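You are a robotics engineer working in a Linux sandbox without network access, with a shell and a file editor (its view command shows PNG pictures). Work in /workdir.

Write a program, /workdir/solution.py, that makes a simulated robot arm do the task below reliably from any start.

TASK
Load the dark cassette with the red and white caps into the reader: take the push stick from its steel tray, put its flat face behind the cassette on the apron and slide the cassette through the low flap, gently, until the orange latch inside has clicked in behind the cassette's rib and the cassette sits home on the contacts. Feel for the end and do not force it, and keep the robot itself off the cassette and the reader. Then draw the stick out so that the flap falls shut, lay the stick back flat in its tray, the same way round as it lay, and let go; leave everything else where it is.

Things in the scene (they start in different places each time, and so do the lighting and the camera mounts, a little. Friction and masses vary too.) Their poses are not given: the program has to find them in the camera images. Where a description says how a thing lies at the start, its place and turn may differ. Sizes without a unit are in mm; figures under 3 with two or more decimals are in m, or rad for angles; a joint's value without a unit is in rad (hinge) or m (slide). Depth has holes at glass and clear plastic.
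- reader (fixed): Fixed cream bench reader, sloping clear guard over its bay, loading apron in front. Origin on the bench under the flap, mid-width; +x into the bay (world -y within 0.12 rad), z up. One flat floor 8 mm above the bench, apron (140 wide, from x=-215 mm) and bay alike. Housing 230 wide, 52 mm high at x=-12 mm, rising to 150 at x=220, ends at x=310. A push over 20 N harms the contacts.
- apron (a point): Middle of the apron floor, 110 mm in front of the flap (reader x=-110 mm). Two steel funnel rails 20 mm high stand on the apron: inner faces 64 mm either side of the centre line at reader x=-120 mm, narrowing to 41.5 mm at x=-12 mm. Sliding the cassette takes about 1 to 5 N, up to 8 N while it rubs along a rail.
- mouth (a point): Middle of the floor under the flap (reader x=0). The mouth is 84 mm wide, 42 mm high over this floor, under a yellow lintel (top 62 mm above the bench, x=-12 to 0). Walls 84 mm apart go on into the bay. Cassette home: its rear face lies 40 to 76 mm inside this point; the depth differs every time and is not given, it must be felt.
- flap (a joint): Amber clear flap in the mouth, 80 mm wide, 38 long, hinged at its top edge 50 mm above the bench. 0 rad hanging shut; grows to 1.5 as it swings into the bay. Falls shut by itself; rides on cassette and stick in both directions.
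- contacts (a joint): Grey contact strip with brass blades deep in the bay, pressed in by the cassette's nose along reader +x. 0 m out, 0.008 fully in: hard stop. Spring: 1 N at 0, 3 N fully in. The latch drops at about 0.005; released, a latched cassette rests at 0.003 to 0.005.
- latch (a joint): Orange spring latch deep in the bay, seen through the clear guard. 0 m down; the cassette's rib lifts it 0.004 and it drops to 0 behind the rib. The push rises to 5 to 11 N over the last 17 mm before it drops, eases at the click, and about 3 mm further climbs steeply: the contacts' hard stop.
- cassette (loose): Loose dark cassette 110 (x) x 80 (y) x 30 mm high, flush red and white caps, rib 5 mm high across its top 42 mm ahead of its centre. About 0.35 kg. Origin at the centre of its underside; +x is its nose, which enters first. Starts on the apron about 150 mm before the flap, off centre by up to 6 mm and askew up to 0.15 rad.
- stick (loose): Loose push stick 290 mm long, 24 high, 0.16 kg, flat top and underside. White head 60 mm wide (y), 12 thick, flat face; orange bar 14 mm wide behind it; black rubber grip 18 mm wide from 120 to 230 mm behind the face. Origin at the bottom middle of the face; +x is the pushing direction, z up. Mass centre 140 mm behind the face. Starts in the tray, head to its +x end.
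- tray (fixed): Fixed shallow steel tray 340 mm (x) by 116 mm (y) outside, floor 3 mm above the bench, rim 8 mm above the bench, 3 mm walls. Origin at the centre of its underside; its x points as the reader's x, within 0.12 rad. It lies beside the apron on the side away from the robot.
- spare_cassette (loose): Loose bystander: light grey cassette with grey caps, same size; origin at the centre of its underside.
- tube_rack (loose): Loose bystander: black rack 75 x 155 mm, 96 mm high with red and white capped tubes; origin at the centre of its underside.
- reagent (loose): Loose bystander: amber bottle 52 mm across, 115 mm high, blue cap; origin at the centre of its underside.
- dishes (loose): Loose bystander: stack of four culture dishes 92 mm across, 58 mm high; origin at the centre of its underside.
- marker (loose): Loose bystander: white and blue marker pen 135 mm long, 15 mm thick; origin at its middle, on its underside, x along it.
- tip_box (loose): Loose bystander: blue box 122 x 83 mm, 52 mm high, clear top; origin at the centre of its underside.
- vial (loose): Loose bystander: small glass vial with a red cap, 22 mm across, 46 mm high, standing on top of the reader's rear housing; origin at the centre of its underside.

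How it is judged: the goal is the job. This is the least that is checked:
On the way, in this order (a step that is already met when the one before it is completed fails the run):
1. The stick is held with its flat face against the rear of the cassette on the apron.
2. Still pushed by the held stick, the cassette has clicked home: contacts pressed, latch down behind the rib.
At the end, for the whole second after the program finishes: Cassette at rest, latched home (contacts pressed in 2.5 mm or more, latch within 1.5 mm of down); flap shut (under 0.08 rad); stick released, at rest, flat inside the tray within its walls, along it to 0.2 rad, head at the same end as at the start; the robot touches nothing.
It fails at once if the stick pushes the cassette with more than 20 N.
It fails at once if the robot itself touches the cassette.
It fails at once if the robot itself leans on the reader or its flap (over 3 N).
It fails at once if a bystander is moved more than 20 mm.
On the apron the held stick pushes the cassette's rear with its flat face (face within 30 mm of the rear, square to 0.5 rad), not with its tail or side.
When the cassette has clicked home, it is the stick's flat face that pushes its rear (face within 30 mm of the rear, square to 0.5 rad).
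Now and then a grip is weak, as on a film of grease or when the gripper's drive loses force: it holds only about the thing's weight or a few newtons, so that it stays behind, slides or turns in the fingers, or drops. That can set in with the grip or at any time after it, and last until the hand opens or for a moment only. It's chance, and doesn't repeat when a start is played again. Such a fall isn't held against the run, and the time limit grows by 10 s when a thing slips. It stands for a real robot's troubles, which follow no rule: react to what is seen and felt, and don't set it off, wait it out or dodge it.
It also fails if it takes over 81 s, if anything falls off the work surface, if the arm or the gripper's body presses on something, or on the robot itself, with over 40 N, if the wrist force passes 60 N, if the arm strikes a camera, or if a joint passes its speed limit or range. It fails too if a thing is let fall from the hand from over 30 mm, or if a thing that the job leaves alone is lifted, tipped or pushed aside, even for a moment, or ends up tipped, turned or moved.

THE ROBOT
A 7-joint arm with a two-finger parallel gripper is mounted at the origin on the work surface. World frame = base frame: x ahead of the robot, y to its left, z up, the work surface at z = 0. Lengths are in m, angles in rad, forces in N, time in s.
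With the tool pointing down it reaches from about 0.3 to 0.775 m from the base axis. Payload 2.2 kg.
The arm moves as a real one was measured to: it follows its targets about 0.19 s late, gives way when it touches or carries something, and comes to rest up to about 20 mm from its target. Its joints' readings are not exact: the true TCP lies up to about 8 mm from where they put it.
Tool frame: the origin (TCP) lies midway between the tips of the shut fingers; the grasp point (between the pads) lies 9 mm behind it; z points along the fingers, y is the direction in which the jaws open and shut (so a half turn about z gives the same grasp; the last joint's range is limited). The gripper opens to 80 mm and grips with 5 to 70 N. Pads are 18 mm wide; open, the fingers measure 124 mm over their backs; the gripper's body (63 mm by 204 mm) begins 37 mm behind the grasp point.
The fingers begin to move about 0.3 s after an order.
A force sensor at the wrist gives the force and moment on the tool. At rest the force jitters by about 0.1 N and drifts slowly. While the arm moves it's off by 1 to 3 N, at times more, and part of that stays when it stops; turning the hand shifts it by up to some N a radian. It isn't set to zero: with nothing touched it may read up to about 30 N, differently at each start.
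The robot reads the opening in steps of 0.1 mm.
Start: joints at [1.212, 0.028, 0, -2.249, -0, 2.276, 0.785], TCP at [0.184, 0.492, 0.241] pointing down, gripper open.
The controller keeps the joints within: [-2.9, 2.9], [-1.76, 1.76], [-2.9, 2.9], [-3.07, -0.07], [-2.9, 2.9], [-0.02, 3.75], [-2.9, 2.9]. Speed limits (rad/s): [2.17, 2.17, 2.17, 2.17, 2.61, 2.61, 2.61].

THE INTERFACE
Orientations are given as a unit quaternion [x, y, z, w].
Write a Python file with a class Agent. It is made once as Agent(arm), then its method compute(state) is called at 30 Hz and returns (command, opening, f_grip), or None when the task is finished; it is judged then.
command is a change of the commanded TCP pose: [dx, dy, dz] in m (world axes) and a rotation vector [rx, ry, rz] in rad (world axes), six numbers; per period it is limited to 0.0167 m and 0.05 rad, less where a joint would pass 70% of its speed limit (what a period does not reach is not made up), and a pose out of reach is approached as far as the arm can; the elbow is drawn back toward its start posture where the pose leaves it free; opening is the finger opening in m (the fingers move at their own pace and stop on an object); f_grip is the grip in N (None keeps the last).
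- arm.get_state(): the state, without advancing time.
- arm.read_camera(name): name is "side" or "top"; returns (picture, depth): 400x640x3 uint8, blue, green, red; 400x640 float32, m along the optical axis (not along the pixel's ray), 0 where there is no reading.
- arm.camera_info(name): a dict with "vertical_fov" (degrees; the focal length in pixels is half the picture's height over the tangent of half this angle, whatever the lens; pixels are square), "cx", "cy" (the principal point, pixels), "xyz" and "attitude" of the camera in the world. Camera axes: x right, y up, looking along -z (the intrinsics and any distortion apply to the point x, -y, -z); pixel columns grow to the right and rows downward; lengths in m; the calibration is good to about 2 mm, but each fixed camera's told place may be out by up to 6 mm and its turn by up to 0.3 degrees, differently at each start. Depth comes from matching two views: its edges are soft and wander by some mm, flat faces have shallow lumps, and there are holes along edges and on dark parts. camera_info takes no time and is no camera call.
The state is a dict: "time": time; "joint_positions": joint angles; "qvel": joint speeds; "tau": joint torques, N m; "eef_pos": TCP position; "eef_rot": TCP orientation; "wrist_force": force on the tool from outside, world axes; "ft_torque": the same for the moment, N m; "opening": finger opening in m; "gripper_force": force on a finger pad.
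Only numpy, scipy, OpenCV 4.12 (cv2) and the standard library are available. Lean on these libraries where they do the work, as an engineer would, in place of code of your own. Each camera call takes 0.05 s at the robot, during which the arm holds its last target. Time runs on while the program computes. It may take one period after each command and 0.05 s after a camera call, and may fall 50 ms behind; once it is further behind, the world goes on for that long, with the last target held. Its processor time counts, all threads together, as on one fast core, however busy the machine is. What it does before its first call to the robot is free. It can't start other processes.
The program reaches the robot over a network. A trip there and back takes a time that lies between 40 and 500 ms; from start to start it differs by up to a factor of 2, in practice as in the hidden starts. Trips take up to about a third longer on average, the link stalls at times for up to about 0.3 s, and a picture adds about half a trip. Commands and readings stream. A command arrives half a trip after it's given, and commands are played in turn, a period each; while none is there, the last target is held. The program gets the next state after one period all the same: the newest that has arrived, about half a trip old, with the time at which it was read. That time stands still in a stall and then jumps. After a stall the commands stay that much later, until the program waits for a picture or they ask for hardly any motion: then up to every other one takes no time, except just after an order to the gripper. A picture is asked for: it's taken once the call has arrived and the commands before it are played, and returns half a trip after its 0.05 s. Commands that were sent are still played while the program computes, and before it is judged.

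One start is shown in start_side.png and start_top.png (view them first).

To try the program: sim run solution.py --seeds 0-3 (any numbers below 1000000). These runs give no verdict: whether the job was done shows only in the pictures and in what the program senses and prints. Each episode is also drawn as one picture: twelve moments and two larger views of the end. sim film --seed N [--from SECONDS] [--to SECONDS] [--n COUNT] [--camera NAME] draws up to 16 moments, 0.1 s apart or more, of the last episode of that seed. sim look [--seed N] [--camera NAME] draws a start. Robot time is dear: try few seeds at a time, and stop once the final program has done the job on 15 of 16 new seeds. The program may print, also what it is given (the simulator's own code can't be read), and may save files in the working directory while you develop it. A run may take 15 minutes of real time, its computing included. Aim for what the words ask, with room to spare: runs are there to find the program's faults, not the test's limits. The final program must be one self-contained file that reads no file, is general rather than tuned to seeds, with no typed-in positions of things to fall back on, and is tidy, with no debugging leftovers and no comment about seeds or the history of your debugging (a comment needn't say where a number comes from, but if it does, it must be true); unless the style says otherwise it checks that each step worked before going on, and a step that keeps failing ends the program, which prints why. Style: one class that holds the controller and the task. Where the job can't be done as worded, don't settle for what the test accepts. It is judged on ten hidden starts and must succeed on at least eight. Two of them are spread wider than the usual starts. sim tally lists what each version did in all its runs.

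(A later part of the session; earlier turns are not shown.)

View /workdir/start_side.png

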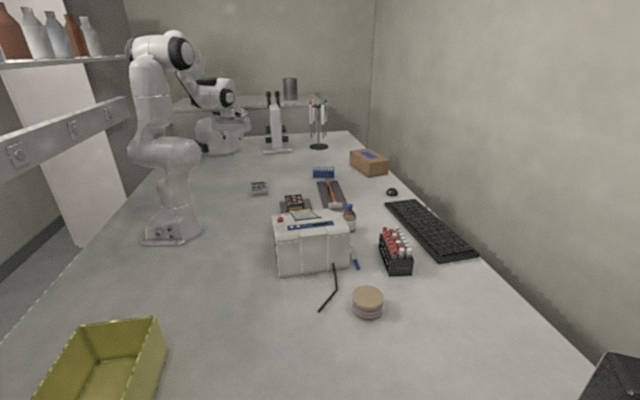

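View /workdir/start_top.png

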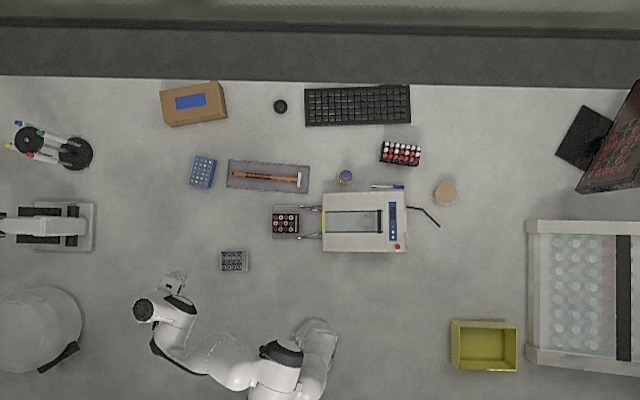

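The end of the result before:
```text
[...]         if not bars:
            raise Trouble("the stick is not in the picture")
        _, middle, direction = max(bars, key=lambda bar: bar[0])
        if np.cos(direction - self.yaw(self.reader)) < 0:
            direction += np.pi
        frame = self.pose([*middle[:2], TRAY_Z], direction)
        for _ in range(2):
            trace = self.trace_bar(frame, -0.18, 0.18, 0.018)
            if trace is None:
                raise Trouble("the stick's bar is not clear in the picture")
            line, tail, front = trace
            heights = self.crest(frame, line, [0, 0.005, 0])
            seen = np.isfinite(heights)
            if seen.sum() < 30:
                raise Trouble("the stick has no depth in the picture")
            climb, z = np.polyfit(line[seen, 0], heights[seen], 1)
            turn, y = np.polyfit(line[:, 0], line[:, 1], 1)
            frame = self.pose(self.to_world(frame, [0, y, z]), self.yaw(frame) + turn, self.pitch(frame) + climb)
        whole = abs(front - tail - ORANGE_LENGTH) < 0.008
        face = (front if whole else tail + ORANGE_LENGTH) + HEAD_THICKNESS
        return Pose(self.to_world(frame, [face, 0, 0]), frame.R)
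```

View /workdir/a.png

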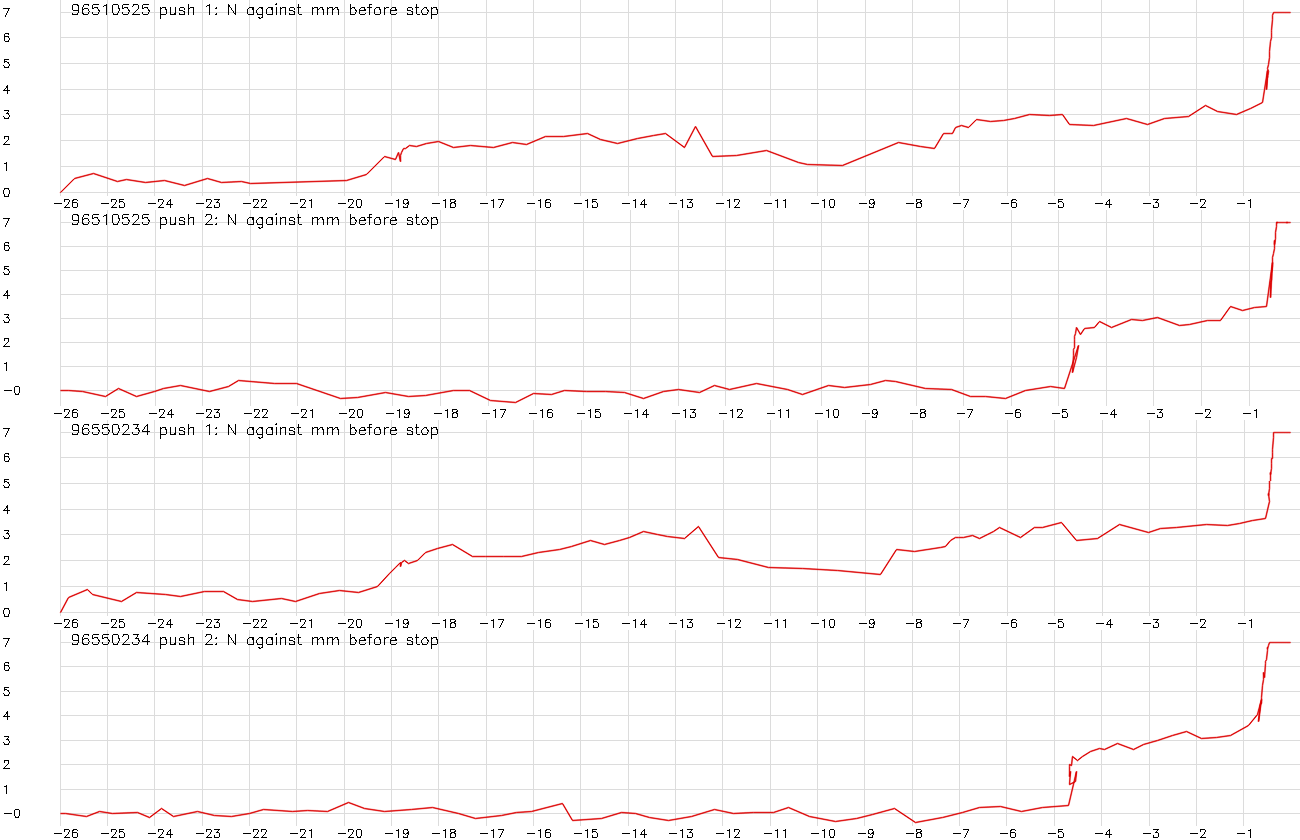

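```bash
cd /workdir; sed -n 312,540p solution.py; awk 'length>120' solution.py; sim run solution.py --seeds 100-107
```

```text
    def line_up(self):
        """Bring the face behind the cassette, on the centre line, just above the apron's floor."""
        if self.in_lane(self.stick_now()):
            start = self.depth_now() - 0.008
            self.swing = self.plan_swing(start)
        else:
            start = self.cassette_rear() - 0.015
            self.swing = self.plan_swing(start)
            yield from self.lift()
            # Back first and then across, so that a drooping head would miss the cassette.
            above = self.at_height(self.lane_pose(start), CARRY_Z)
            corner = self.target.p + self.reader.R.apply([start - 0.02 - self.depth_now(), 0, 0])
            yield from self.move(self.hand_for(above), via=corner)
            yield from self.settle(0.004)
            yield from self.check_stick()
            yield from self.move(self.hand_for(above))
            self.zero_force()
            if (yield from self.lower(self.hand_for(self.lane_pose(start)).p[2], 3.0)):
                raise Trouble("the stick came down on something behind the cassette")
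        yield from self.move(self.hand_for(self.lane_pose(start)))
        yield from self.settle()
        self.zero_force()

    def push(self, until, speed, gain):
        """Advance the face to depth `until`, ever more slowly as the force grows.

        Returns True if it ran against a hard stop on the way. The force is taken off at the end.
        """
        axis = self.soft_axis = self.reader.R.apply([1, 0, 0])
        aim = self.depth_now()
        recent = deque(maxlen=10)
        try:
            while self.depth_now() < until:
                resistance = -self.force() @ axis
                if self.fresh:
                    top_speed = np.interp(aim, [0.010, 0.030], [speed, 0.012])
                    aim += DT * min(top_speed, gain * (PUSH_LIMIT - resistance))
                    recent.append((resistance, self.depth_now()))
                self.target = self.hand_for(self.lane_pose(aim))
                yield from self.tick()
                self.check_grip_force()
                if len(recent) == recent.maxlen:
                    forces, depths = np.transpose(recent)
                    if forces.min() > STOP_FORCE and depths[-1] - depths[0] < 0.0004:
                        return True
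                _, sideways, upward = np.abs(self.reader.R.inv().apply(self.force()))
                if sideways > 12 or upward > 3.5 + 0.2 * resistance or aim > self.depth_now() + 0.07:
                    raise Trouble("the stick does not run freely")
            return False
        finally:
            self.retarget(self.hand_for(self.lane_pose(self.depth_now())))
            self.soft_axis = None

    def draw_back(self, depth):
        """Draw the face straight back to `depth`."""
        self.soft_axis = self.reader.R.apply([1, 0, 0])
        try:
            for aim in np.arange(self.depth_now(), depth, -0.04 * DT):
                # Joint friction lifts the stick when the arm reverses, so aim a little low.
                pose = self.lane_pose(aim)
                self.target = self.hand_for(self.at_height(pose, pose.p[2] - 0.002))
                yield from self.tick()
                if self.force() @ self.soft_axis > 15:
                    self.retarget(self.hand)
                    raise Trouble("the stick is caught on its way out")
            yield from self.wait(0.5)
        finally:
            self.soft_axis = None

    def push_home(self):
        """Push until the contacts' hard stop is felt, draw the stick out, and see that it held."""
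        for _ in range(3):
            if not (yield from self.push(HOME_MAX + 0.014, 0.032, 0.0025)):
                raise Trouble("no stop was felt, so the stick has slid in the fingers")
            stop = self.depth_now()
            self.loaded = stop > HOME_MIN - 0.006
            print(f"Felt a stop with the stick's face {stop * 1000:.0f} mm beyond the mouth.")
            yield from self.draw_back(min(stop - 0.015, CLEAR_OF_MOUTH))
            yield from self.check_stick()
            self.loaded = self.loaded and self.cassette_is_home()
            if self.loaded:
                return
        raise Trouble("the cassette does not go home")

    def above_tray(self):
        return self.pose(self.to_world(self.tray, [STICK_LENGTH / 2, 0, CARRY_Z]), self.yaw(self.tray))

    def carry_to_tray(self):
        """Draw the stick clear of the reader and carry it over the middle of the tray."""
        if self.in_lane(self.stick_now()) and self.depth_now() > CLEAR_OF_MOUTH + 0.015:
            yield from self.draw_back(CLEAR_OF_MOUTH)
            yield from self.check_stick()
        yield from self.lift()
        yield from self.move(self.hand_for(self.above_tray()))
        yield from self.settle(0.004)
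        yield from self.check_stick()
        yield from self.move(self.hand_for(self.at_height(self.above_tray(), 0.045)), speed=0.07)

    def let_go(self):
        """Lay the stick down, if it is still in the hand, and open the fingers."""
        self.held_opening = 0.0
        if self.in_hand is not None:
            yield from self.wait(0.5)
            if self.state["opening"] > BAR_WIDTH - 0.004:
                yield from self.lay_down()
            self.in_hand = None
        yield from self.set_fingers(max(self.opening, NARROW_OPENING))

    def lay_down(self):
        """Lower the stick onto the tray's floor or, if it is lined up with the reader, where it is."""
        stick = self.stick_now()
        if not (self.in_lane(self.at_height(stick, APRON_Z)) or self.in_tray(self.at_height(stick, TRAY_Z))):
            yield from self.move(self.at_height(self.target, 0.12), force_limit=25)
            yield from self.move(self.at_height(self.hand_for(self.above_tray()), 0.12), force_limit=25)
            yield from self.settle(0.004)
            stick = self.stick_now()
        under = self.to_world(stick, np.outer(np.linspace(-0.27, -0.02, 20), [1, 0, 0]))
        floor = self.floor_height(under).max()
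        z = self.hand_for(self.pose([*stick.p[:2], floor], self.yaw(stick))).p[2]
        if self.force()[2] < 2.5:
            self.zero_force()
        touched = yield from self.lower(z - 0.002, 2.5, slow_below=z + 0.008)
        if touched and self.hand.p[2] > z + 0.006:
            # One end is down early: a loose grip lets the stick swivel flat instead of falling.
            self.grip_force = LOOSE_GRIP_FORCE
            yield from self.wait(0.4)
            yield from self.lower(z, 6.0, slow_below=z + 0.008)
        self.retarget(self.at_height(self.target, self.hand.p[2] + 0.002))

    def stand_aside(self):
        """Rise, leave the camera a free view of tray and apron, and look."""
        yield from self.move(self.at_height(self.target, 0.12), speed=0.12, force_limit=30)
        aside = self.pose(self.to_world(self.reader, [-0.40, -0.16, 0.18]), self.yaw(self.reader))
        yield from self.move(Pose(aside.p, aside.R * HAND_DOWN), speed=0.25, force_limit=30)
        yield from self.wait(0.4)
        self.look(2)
        self.cassette = self.find_cassette()
        self.loaded = self.loaded and self.cassette_is_home()

    # ------------------------------------------------------------------ the scene's layout

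    def floor_height(self, points):
        """Height of the bench, tray or apron under world points."""
        x, y, _ = np.abs(self.to_local(self.tray, points)).T
        floor = np.select([(x < 0.166) & (y < 0.054), (x < 0.171) & (y < 0.059)], [TRAY_Z, RIM_Z], 0.0)
        x, y, _ = self.to_local(self.reader, points).T
        return np.where((x > APRON_START) & (x < 0.1) & (np.abs(y) < 0.07), APRON_Z, floor)

    def keep_off_height(self, points):
        """Height of the reader or the cassette, which the fingers must not touch, under world points."""
        x, y, _ = self.to_local(self.reader, points).T
        rail = np.interp(x, [-0.120, -0.012], [0.064, 0.0415])
        height = np.select([(x > -0.02) & (np.abs(y) < 0.12),
                            (x > -0.125) & (np.abs(y) > rail) & (np.abs(y) < rail + 0.010),
                            (x > APRON_START - 0.004) & (np.abs(y) < 0.074)], [LINTEL_Z, RAIL_Z, APRON_Z], 0.0)
        if self.cassette is not None:
            x, y, _ = np.abs(self.to_local(self.cassette, points)).T
            height[(x < 0.063) & (y < 0.048)] = CASSETTE_TOP
        return height

    def resting_pose(self, seen):
        """The stick as it would rest on the known floors, if the picture agrees; else as seen."""
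        xs = np.linspace(-STICK_LENGTH + 0.005, -0.005, 100)
        floor = self.floor_height(self.to_world(seen, np.outer(xs, [1, 0, 0])))
        ends = [[-0.03, 0, 0], [-0.26, 0, 0]]

        def rest(balance):
            """It lies with its mass centre as low as the floor under it allows."""
            z, pitch = optimize.linprog([1, -balance], A_ub=-np.c_[np.ones(len(xs)), xs], b_ub=-floor,
                                        bounds=(None, None)).x
            return self.pose([*seen.p[:2], z], self.yaw(seen), pitch)

        def misfit(pose):
            return np.abs(self.to_world(seen, ends) - self.to_world(pose, ends))[:, 2].max()

        # Balanced on an edge, it may have tipped either way.
        best = min(rest(MASS_CENTRE - 0.008), rest(MASS_CENTRE + 0.008), key=misfit)
        return (best, True) if misfit(best) < 0.009 else (seen, False)

    def in_tray(self, stick, margin=0.0):
        """Whether the stick lies along the tray, head to its +x end, at least `margin` from the walls."""
        ends = self.to_local(self.tray, self.to_world(stick, [[0, 0.03, 0], [0, -0.03, 0], [-STICK_LENGTH, 0, 0]]))
        return (np.all(np.abs(ends[:, :2]) + margin < [0.167, 0.055]) and abs(stick.p[2] - TRAY_Z) < 0.008
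                and np.cos(self.yaw(stick) - self.yaw(self.tray)) > np.cos(0.15))

    def in_lane(self, stick):
        """Whether the stick points at the mouth from behind the cassette, low enough to push."""
        x, y, z = self.to_local(self.reader, stick.p)
        return (abs(y) < 0.02 and x > -0.27 and z < 0.028
                and np.cos(self.yaw(stick) - self.yaw(self.reader)) > np.cos(0.25))

    def cassette_rear(self):
        """Reader x of the cassette's rearmost corner; the apron's edge if it is partly hidden."""
        if self.cassette is None:
            return APRON_START
        corners = self.to_world(self.cassette, [[-0.055, -0.04, 0], [-0.055, 0.04, 0]])
        return self.to_local(self.reader, corners)[:, 0].min()

    def lane_pose(self, x, swing=None):
        """The stick with its face on the centre line at depth x.

        It passes the apron's edge high and the mouth midway up; its swing fades out before the rails.
        """
        z = APRON_Z + np.interp(x, [-0.18, -0.10], [0.012, 0.007])
        turn = np.interp(x, [-0.21, -0.14], [self.swing if swing is None else swing, 0])
        return self.pose(self.to_world(self.reader, [x, 0, z]), self.yaw(self.reader) + turn)

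    def plan_swing(self, start):
        """The least turn of the stick that keeps its tail clear of what stands behind the apron."""
        tail = np.outer(np.linspace(-STICK_LENGTH, -0.1, 25), [1, 0, 0])

        def merit(swing):
            swept = np.vstack([self.to_world(self.lane_pose(x, swing), tail) for x in start + np.linspace(0, 0.08, 5)])
            gap = self.obstacles.query(swept[:, :2])[0].min()
            return min(gap, 0.028) - 0.01 * abs(swing)

        return max(np.linspace(-0.18, 0.18, 13), key=merit)

    def plan_grip(self, stick):
        """Where to put the fingertips so that the open fingers are clear of reader and cassette."""
        reach = self.opening / 2 + 0.024
        fingers = self.grid([-0.012, 0, 0.012], np.linspace(-reach, reach, 21), 0).reshape(-1, 3)
        for distance in GRIP_DISTANCES:
            tips = self.to_world(stick, [-distance, 0, TIP_HEIGHT])
            under = self.to_world(Pose(tips, stick.R), fingers)
            extra = max(0.0, self.keep_off_height(under).max() + 0.006 - tips[2])
            if extra < 0.008:
                return tips + [0, 0, extra]
        raise Trouble("the fingers have no room beside the stick")
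seed 100: ran (51.1 s, 0.12 s of it while the program computed)
  peaks (forces smoothed over 0.04 s; joint_speed as a share of its limit): {'wrist_N': 12.92, 'joint_speed': 0.44}
  printed:
    Felt a stop with the stick's face 76 mm beyond the mouth.
    Done: the cassette is home, the flap is shut and the stick is back in its tray.
seed 101: ran (48.85 s, 0.12 s of it while the program computed)
  peaks (forces smoothed over 0.04 s; joint_speed as a share of its limit): {'wrist_N': 13.18, 'joint_speed': 0.41}
  printed:
    Felt a stop with the stick's face 54 mm beyond the mouth.
    Done: the cassette is home, the flap is shut and the stick is back in its tray.
seed 102: ran (50.91 s, 0.11 s of it while the program computed)
  peaks (forces smoothed over 0.04 s; joint_speed as a share of its limit): {'wrist_N': 13.32, 'joint_speed': 0.37}
  printed:
    Felt a stop with the stick's face 67 mm beyond the mouth.
    Done: the cassette is home, the flap is shut and the stick is back in its tray.
seed 103: ran (51.78 s, 0.12 s of it while the program computed)
  peaks (forces smoothed over 0.04 s; joint_speed as a share of its limit): {'wrist_N': 13.08, 'joint_speed': 0.4}
  printed:
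    Felt a stop with the stick's face 72 mm beyond the mouth.
    Done: the cassette is home, the flap is shut and the stick is back in its tray.
seed 104: ran (60.8 s, 0.09 s of it while the program computed)
  peaks (forces smoothed over 0.04 s; joint_speed as a share of its limit): {'wrist_N': 13.23, 'joint_speed': 0.42}
  printed:
    At 10.2 s, the stick slipped in the fingers.
    Gripping the stick again to load the cassette.
    Felt a stop with the stick's face 58 mm beyond the mouth.
    Done: the cassette is home, the flap is shut and the stick is back in its tray.
seed 105: ran (49.76 s, 0.09 s of it while the program computed)
  peaks (forces smoothed over 0.04 s; joint_speed as a share of its limit): {'wrist_N': 13.54, 'joint_speed': 0.4}
  printed:
    Felt a stop with the stick's face 59 mm beyond the mouth.
    Done: the cassette is home, the flap is shut and the stick is back in its tray.
seed 106: ran (68.35 s, 0.11 s of it while the program computed)
  peaks (forces smoothed over 0.04 s; joint_speed as a share of its limit): {'wrist_N': 13.15, 'joint_speed': 0.53}
  printed:
    Felt a stop with the stick's face 78 mm beyond the mouth.
    At 42.3 s, the stick's head has moved -1 mm ahead and -12 mm up in the hand.
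    Gripping the stick again to put it away.
    Done: the cassette is home, the flap is shut and the stick is back in its tray.
seed 107: ran (52.38 s, 0.11 s of it while the program computed)
  peaks (forces smoothed over 0.04 s; joint_speed as a share of its limit): {'wrist_N': 13.22, 'joint_speed': 0.54}
  printed:
    Felt a stop with the stick's face 62 mm beyond the mouth.
    Done: the cassette is home, the flap is shut and the stick is back in its tray.
seed 100 drawn, picture: /workdir/pics/film_40_100.png
seed 101 drawn, picture: /workdir/pics/film_40_101.png
seed 102 drawn, picture: /workdir/pics/film_40_102.png
seed 103 drawn, picture: /workdir/pics/film_40_103.png
seed 104 drawn, picture: /workdir/pics/film_40_104.png
seed 105 drawn, picture: /workdir/pics/film_40_105.png
seed 106 drawn, picture: /workdir/pics/film_40_106.png
seed 107 drawn, picture: /workdir/pics/film_40_107.png
8 run
```

```bash
cd /workdir; sim film --seed 106 --from 39 --to 47 --n 8 --camera side; cat > ends.py <<'E'
import cv2,glob,sys,numpy as np
fs=[sorted(glob.glob('pics/film_*_%d.png'%s))[-1] for s in range(int(sys.argv[1]),int(sys.argv[2])+1)]
I=[cv2.resize(cv2.imread(f)[810:1020,100:440],None,fx=2.4,fy=2.4,interpolation=cv2.INTER_CUBIC) for f in fs]
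cv2.imwrite('b.png',np.vstack([np.hstack(I[i:i+2]) for i in range(0,len(I),2)]))
E
python3 ends.py 100 107; ls -t pics | head -1
```

View /workdir/b.png

```text
picture: /workdir/pics/part_1_106.png
part_1_106.png
```

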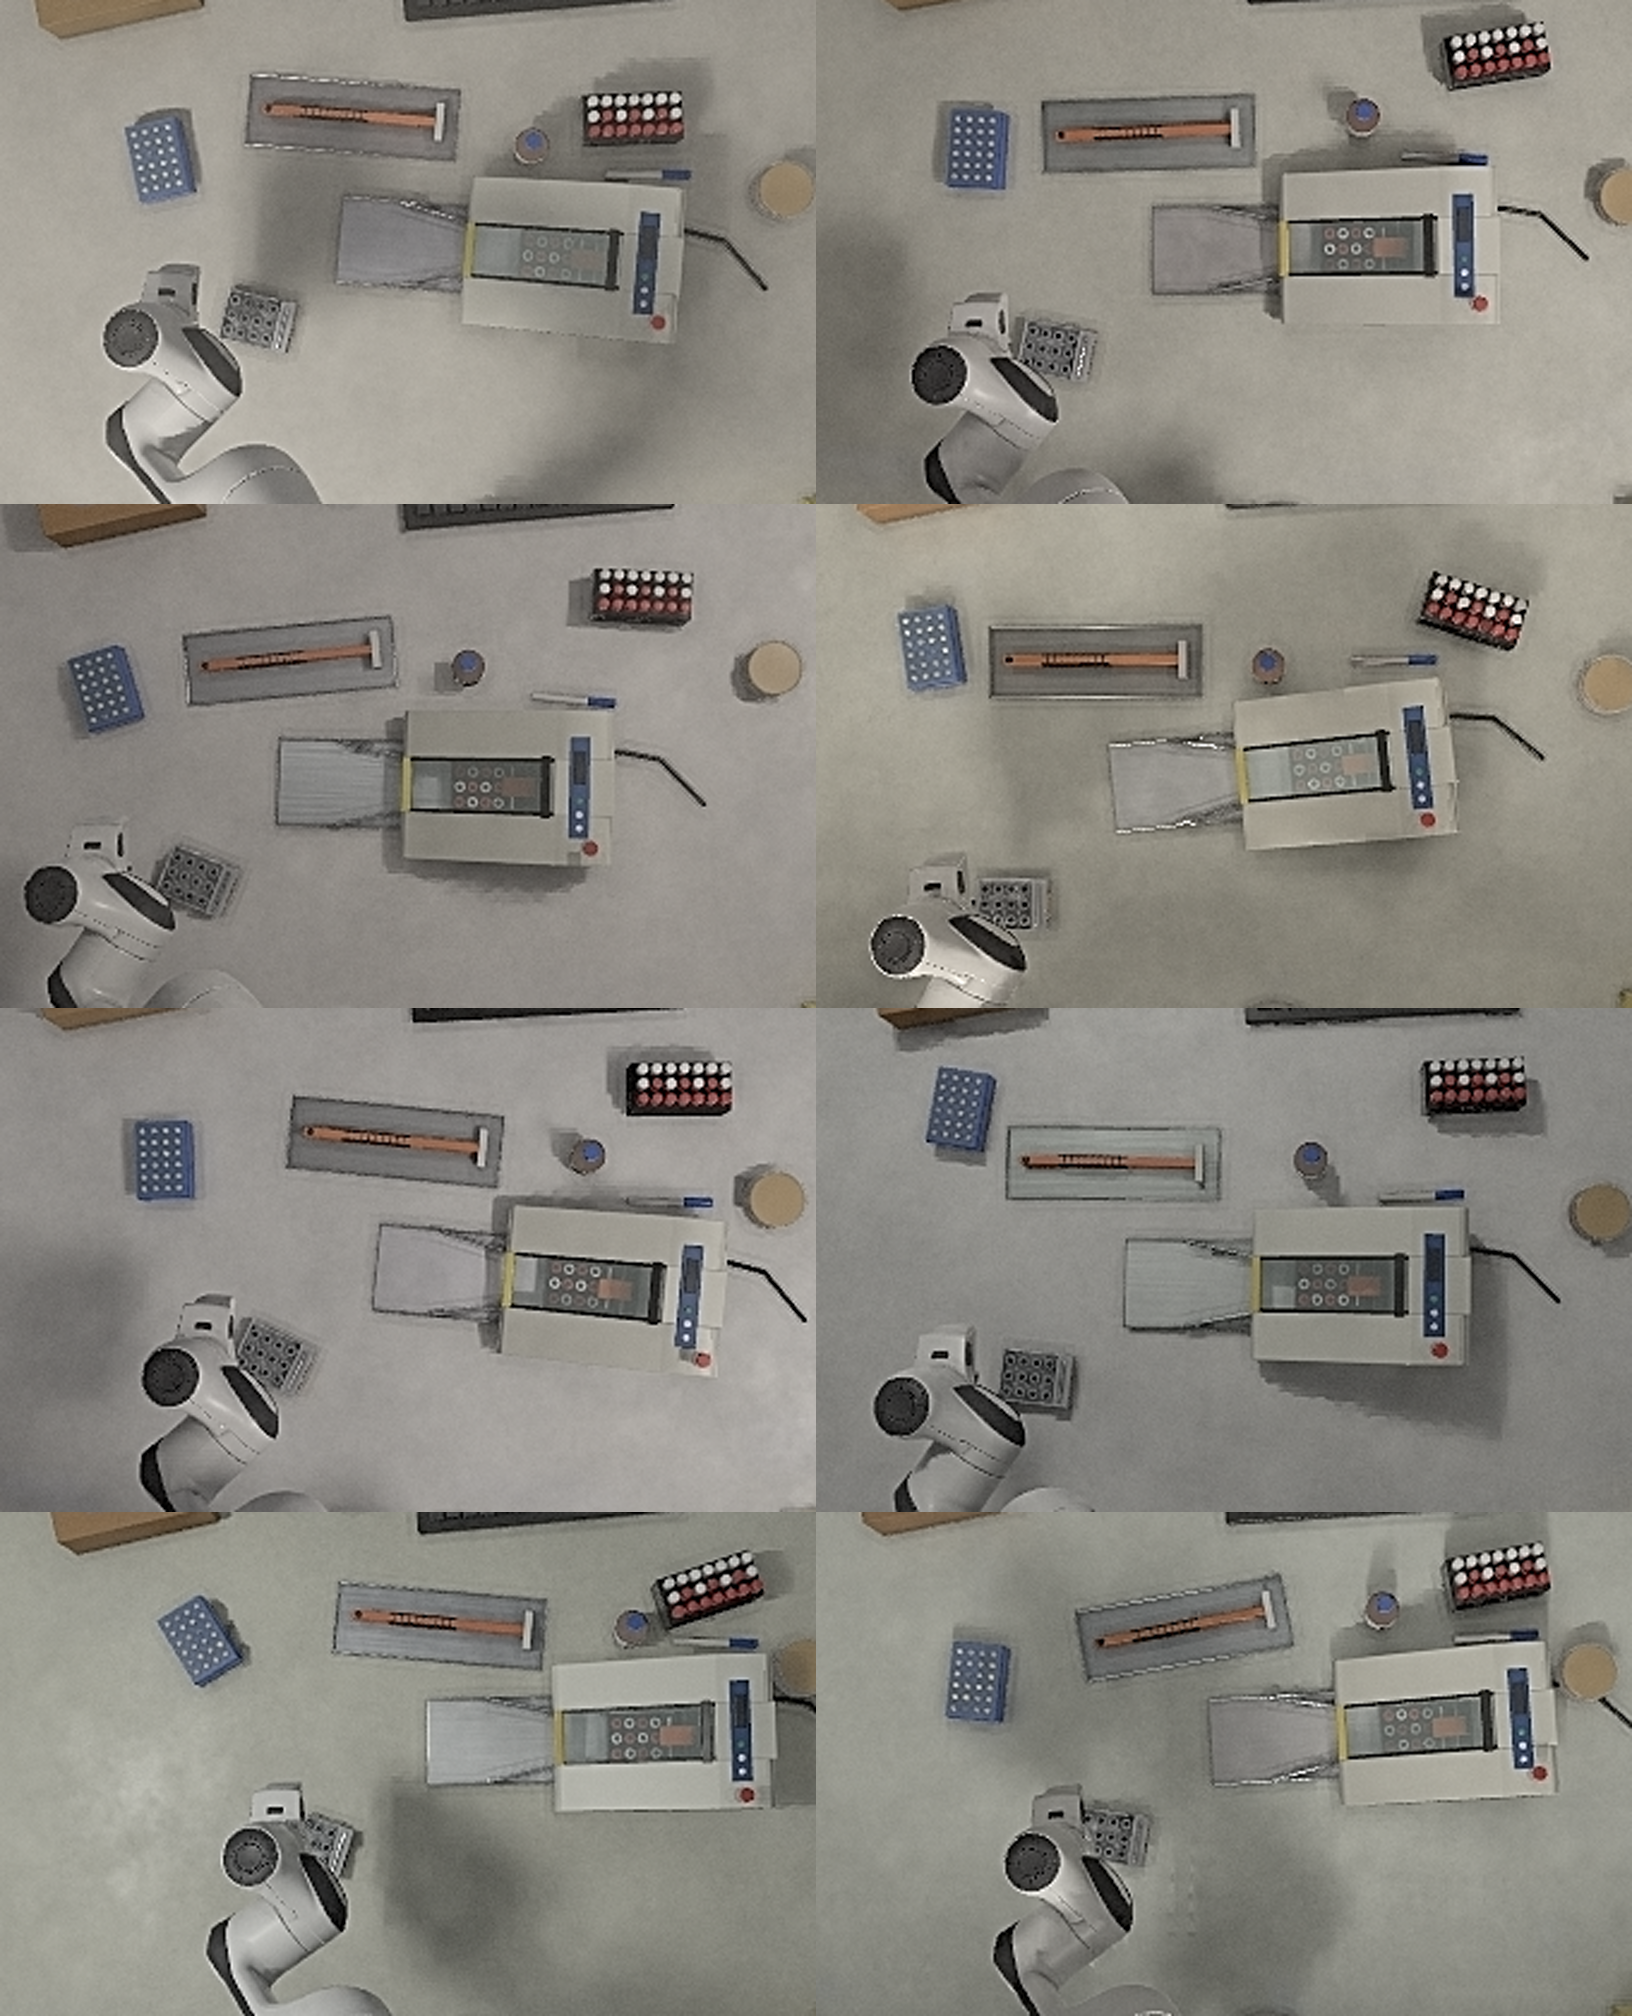

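```bash
cd /workdir; sim run solution.py --seeds 108-115 | grep -v drawn; python3 ends.py 108 115; sim tally
```

View /workdir/b.png

```text
seed 108: ran (47.62 s, 0.12 s of it while the program computed)
  peaks (forces smoothed over 0.04 s; joint_speed as a share of its limit): {'wrist_N': 12.97, 'joint_speed': 0.42}
  printed:
    Felt a stop with the stick's face 53 mm beyond the mouth.
    Done: the cassette is home, the flap is shut and the stick is back in its tray.
seed 109: ran (50.43 s, 0.12 s of it while the program computed)
  peaks (forces smoothed over 0.04 s; joint_speed as a share of its limit): {'wrist_N': 13.0, 'joint_speed': 0.46}
  printed:
    Felt a stop with the stick's face 65 mm beyond the mouth.
    Done: the cassette is home, the flap is shut and the stick is back in its tray.
seed 110: ran (49.79 s, 0.12 s of it while the program computed)
  peaks (forces smoothed over 0.04 s; joint_speed as a share of its limit): {'wrist_N': 13.04, 'joint_speed': 0.49}
  printed:
    Felt a stop with the stick's face 54 mm beyond the mouth.
    Done: the cassette is home, the flap is shut and the stick is back in its tray.
seed 111: ran (51.69 s, 0.11 s of it while the program computed)
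  peaks (forces smoothed over 0.04 s; joint_speed as a share of its limit): {'wrist_N': 12.98, 'joint_speed': 0.53}
  printed:
    Felt a stop with the stick's face 70 mm beyond the mouth.
    Done: the cassette is home, the flap is shut and the stick is back in its tray.
seed 112: ran (49.69 s, 0.09 s of it while the program computed)
  peaks (forces smoothed over 0.04 s; joint_speed as a share of its limit): {'wrist_N': 13.31, 'joint_speed': 0.43}
  printed:
    Felt a stop with the stick's face 48 mm beyond the mouth.
    Done: the cassette is home, the flap is shut and the stick is back in its tray.
seed 113: ran (49.74 s, 0.11 s of it while the program computed)
  peaks (forces smoothed over 0.04 s; joint_speed as a share of its limit): {'wrist_N': 12.89, 'joint_speed': 0.5}
  printed:
    Felt a stop with the stick's face 60 mm beyond the mouth.
    Done: the cassette is home, the flap is shut and the stick is back in its tray.
seed 114: ran (49.17 s, 0.1 s of it while the program computed)
  peaks (forces smoothed over 0.04 s; joint_speed as a share of its limit): {'wrist_N': 13.41, 'joint_speed': 0.4}
  printed:
    Felt a stop with the stick's face 66 mm beyond the mouth.
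    Done: the cassette is home, the flap is shut and the stick is back in its tray.
seed 115: ran (47.47 s, 0.1 s of it while the program computed)
  peaks (forces smoothed over 0.04 s; joint_speed as a share of its limit): {'wrist_N': 13.01, 'joint_speed': 0.41}
  printed:
    Felt a stop with the stick's face 42 mm beyond the mouth.
    Done: the cassette is home, the flap is shut and the stick is back in its tray.
8 run
version 1, cap.py: 10 runs, on seeds 0-9; peak wrist force 0 N, highest fall 0 mm, largest shift of a thing to be left alone 0 mm
version 2, ident.py: 2 runs, on seeds 0-1; peak wrist force 1 N, highest fall 0 mm, largest shift of a thing to be left alone 0 mm
version 3, dev.py: 2 runs, on seeds 0-1; peak wrist force 19 N, highest fall 0 mm, largest shift of a thing to be left alone 0 mm
version 4, dev.py: 4 runs, on seeds 2-5; peak wrist force 14 N, highest fall 0 mm, largest shift of a thing to be left alone 0 mm
version 5, devi.py: 4 runs, on seeds 6-9; peak wrist force 14 N, highest fall 44 mm, largest shift of a thing to be left alone 0 mm
version 6, devi.py: 4 runs, on seeds 10-13; peak wrist force 20 N, highest fall 52 mm, largest shift of a thing to be left alone 0 mm
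version 7, devi.py: 4 runs, on seeds 14-17; peak wrist force 13 N, highest fall 42 mm, largest shift of a thing to be left alone 0 mm
version 8, devi.py: 2 runs, on seeds 18-19; peak wrist force 14 N, highest fall 0 mm, largest shift of a thing to be left alone 0 mm
version 9, solution.py as it stands: 16 runs, on seeds 100-115; peak wrist force 14 N, highest fall 0 mm, largest shift of a thing to be left alone 0 mm
```

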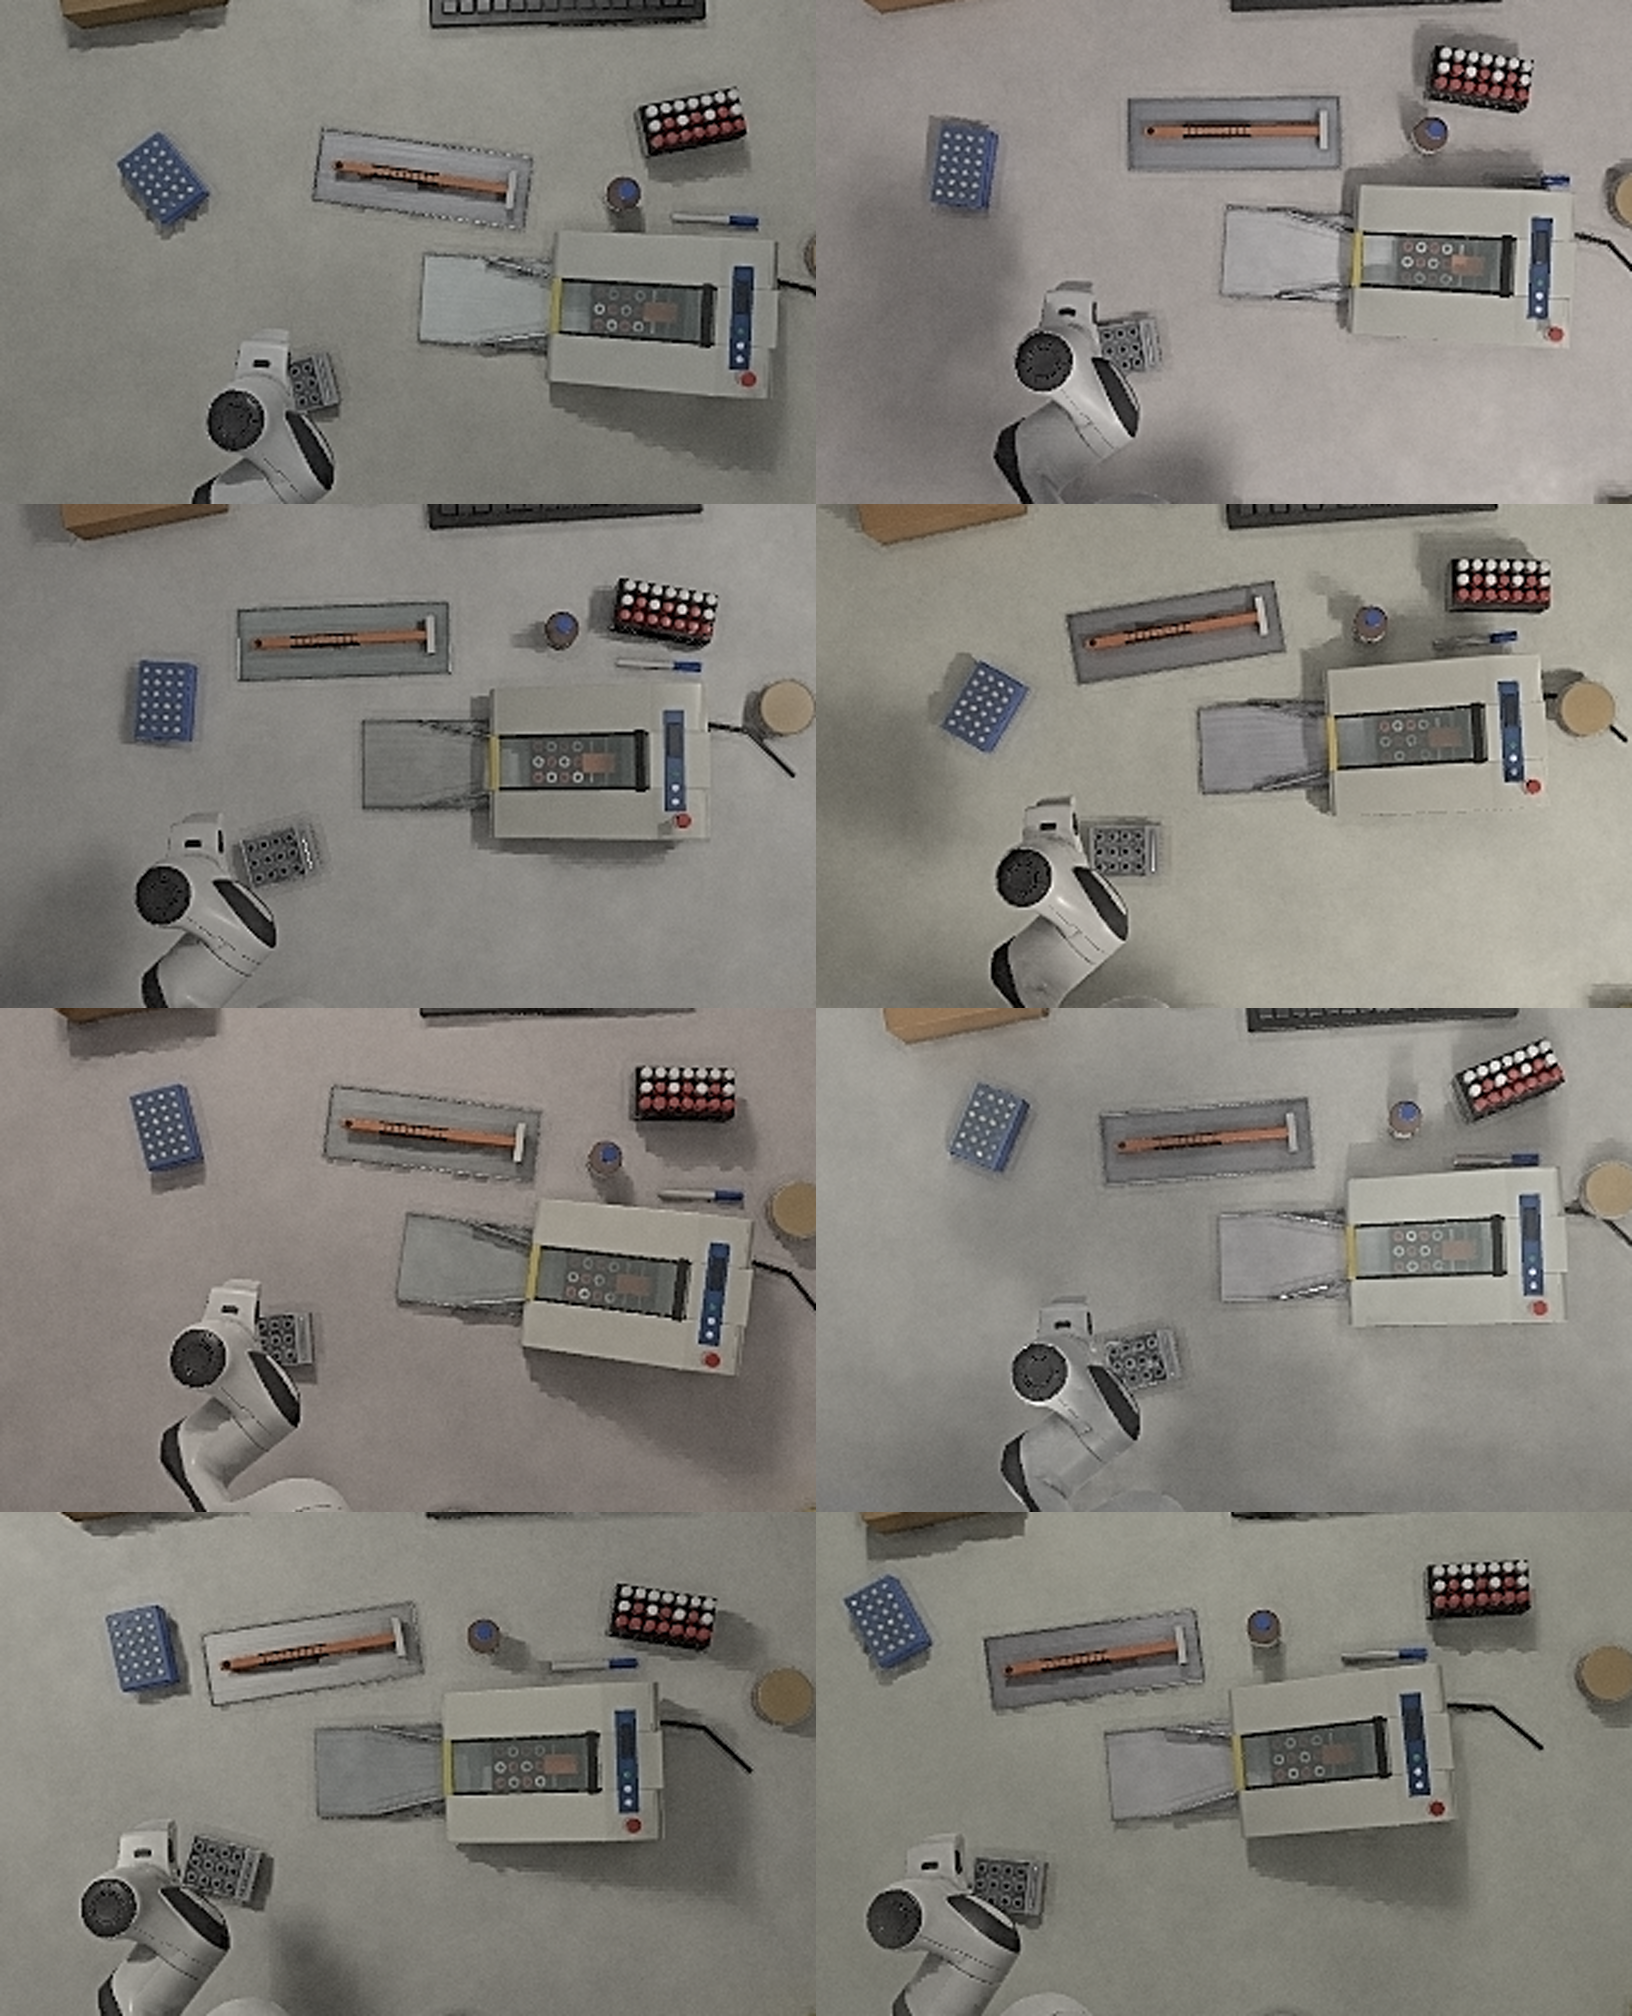

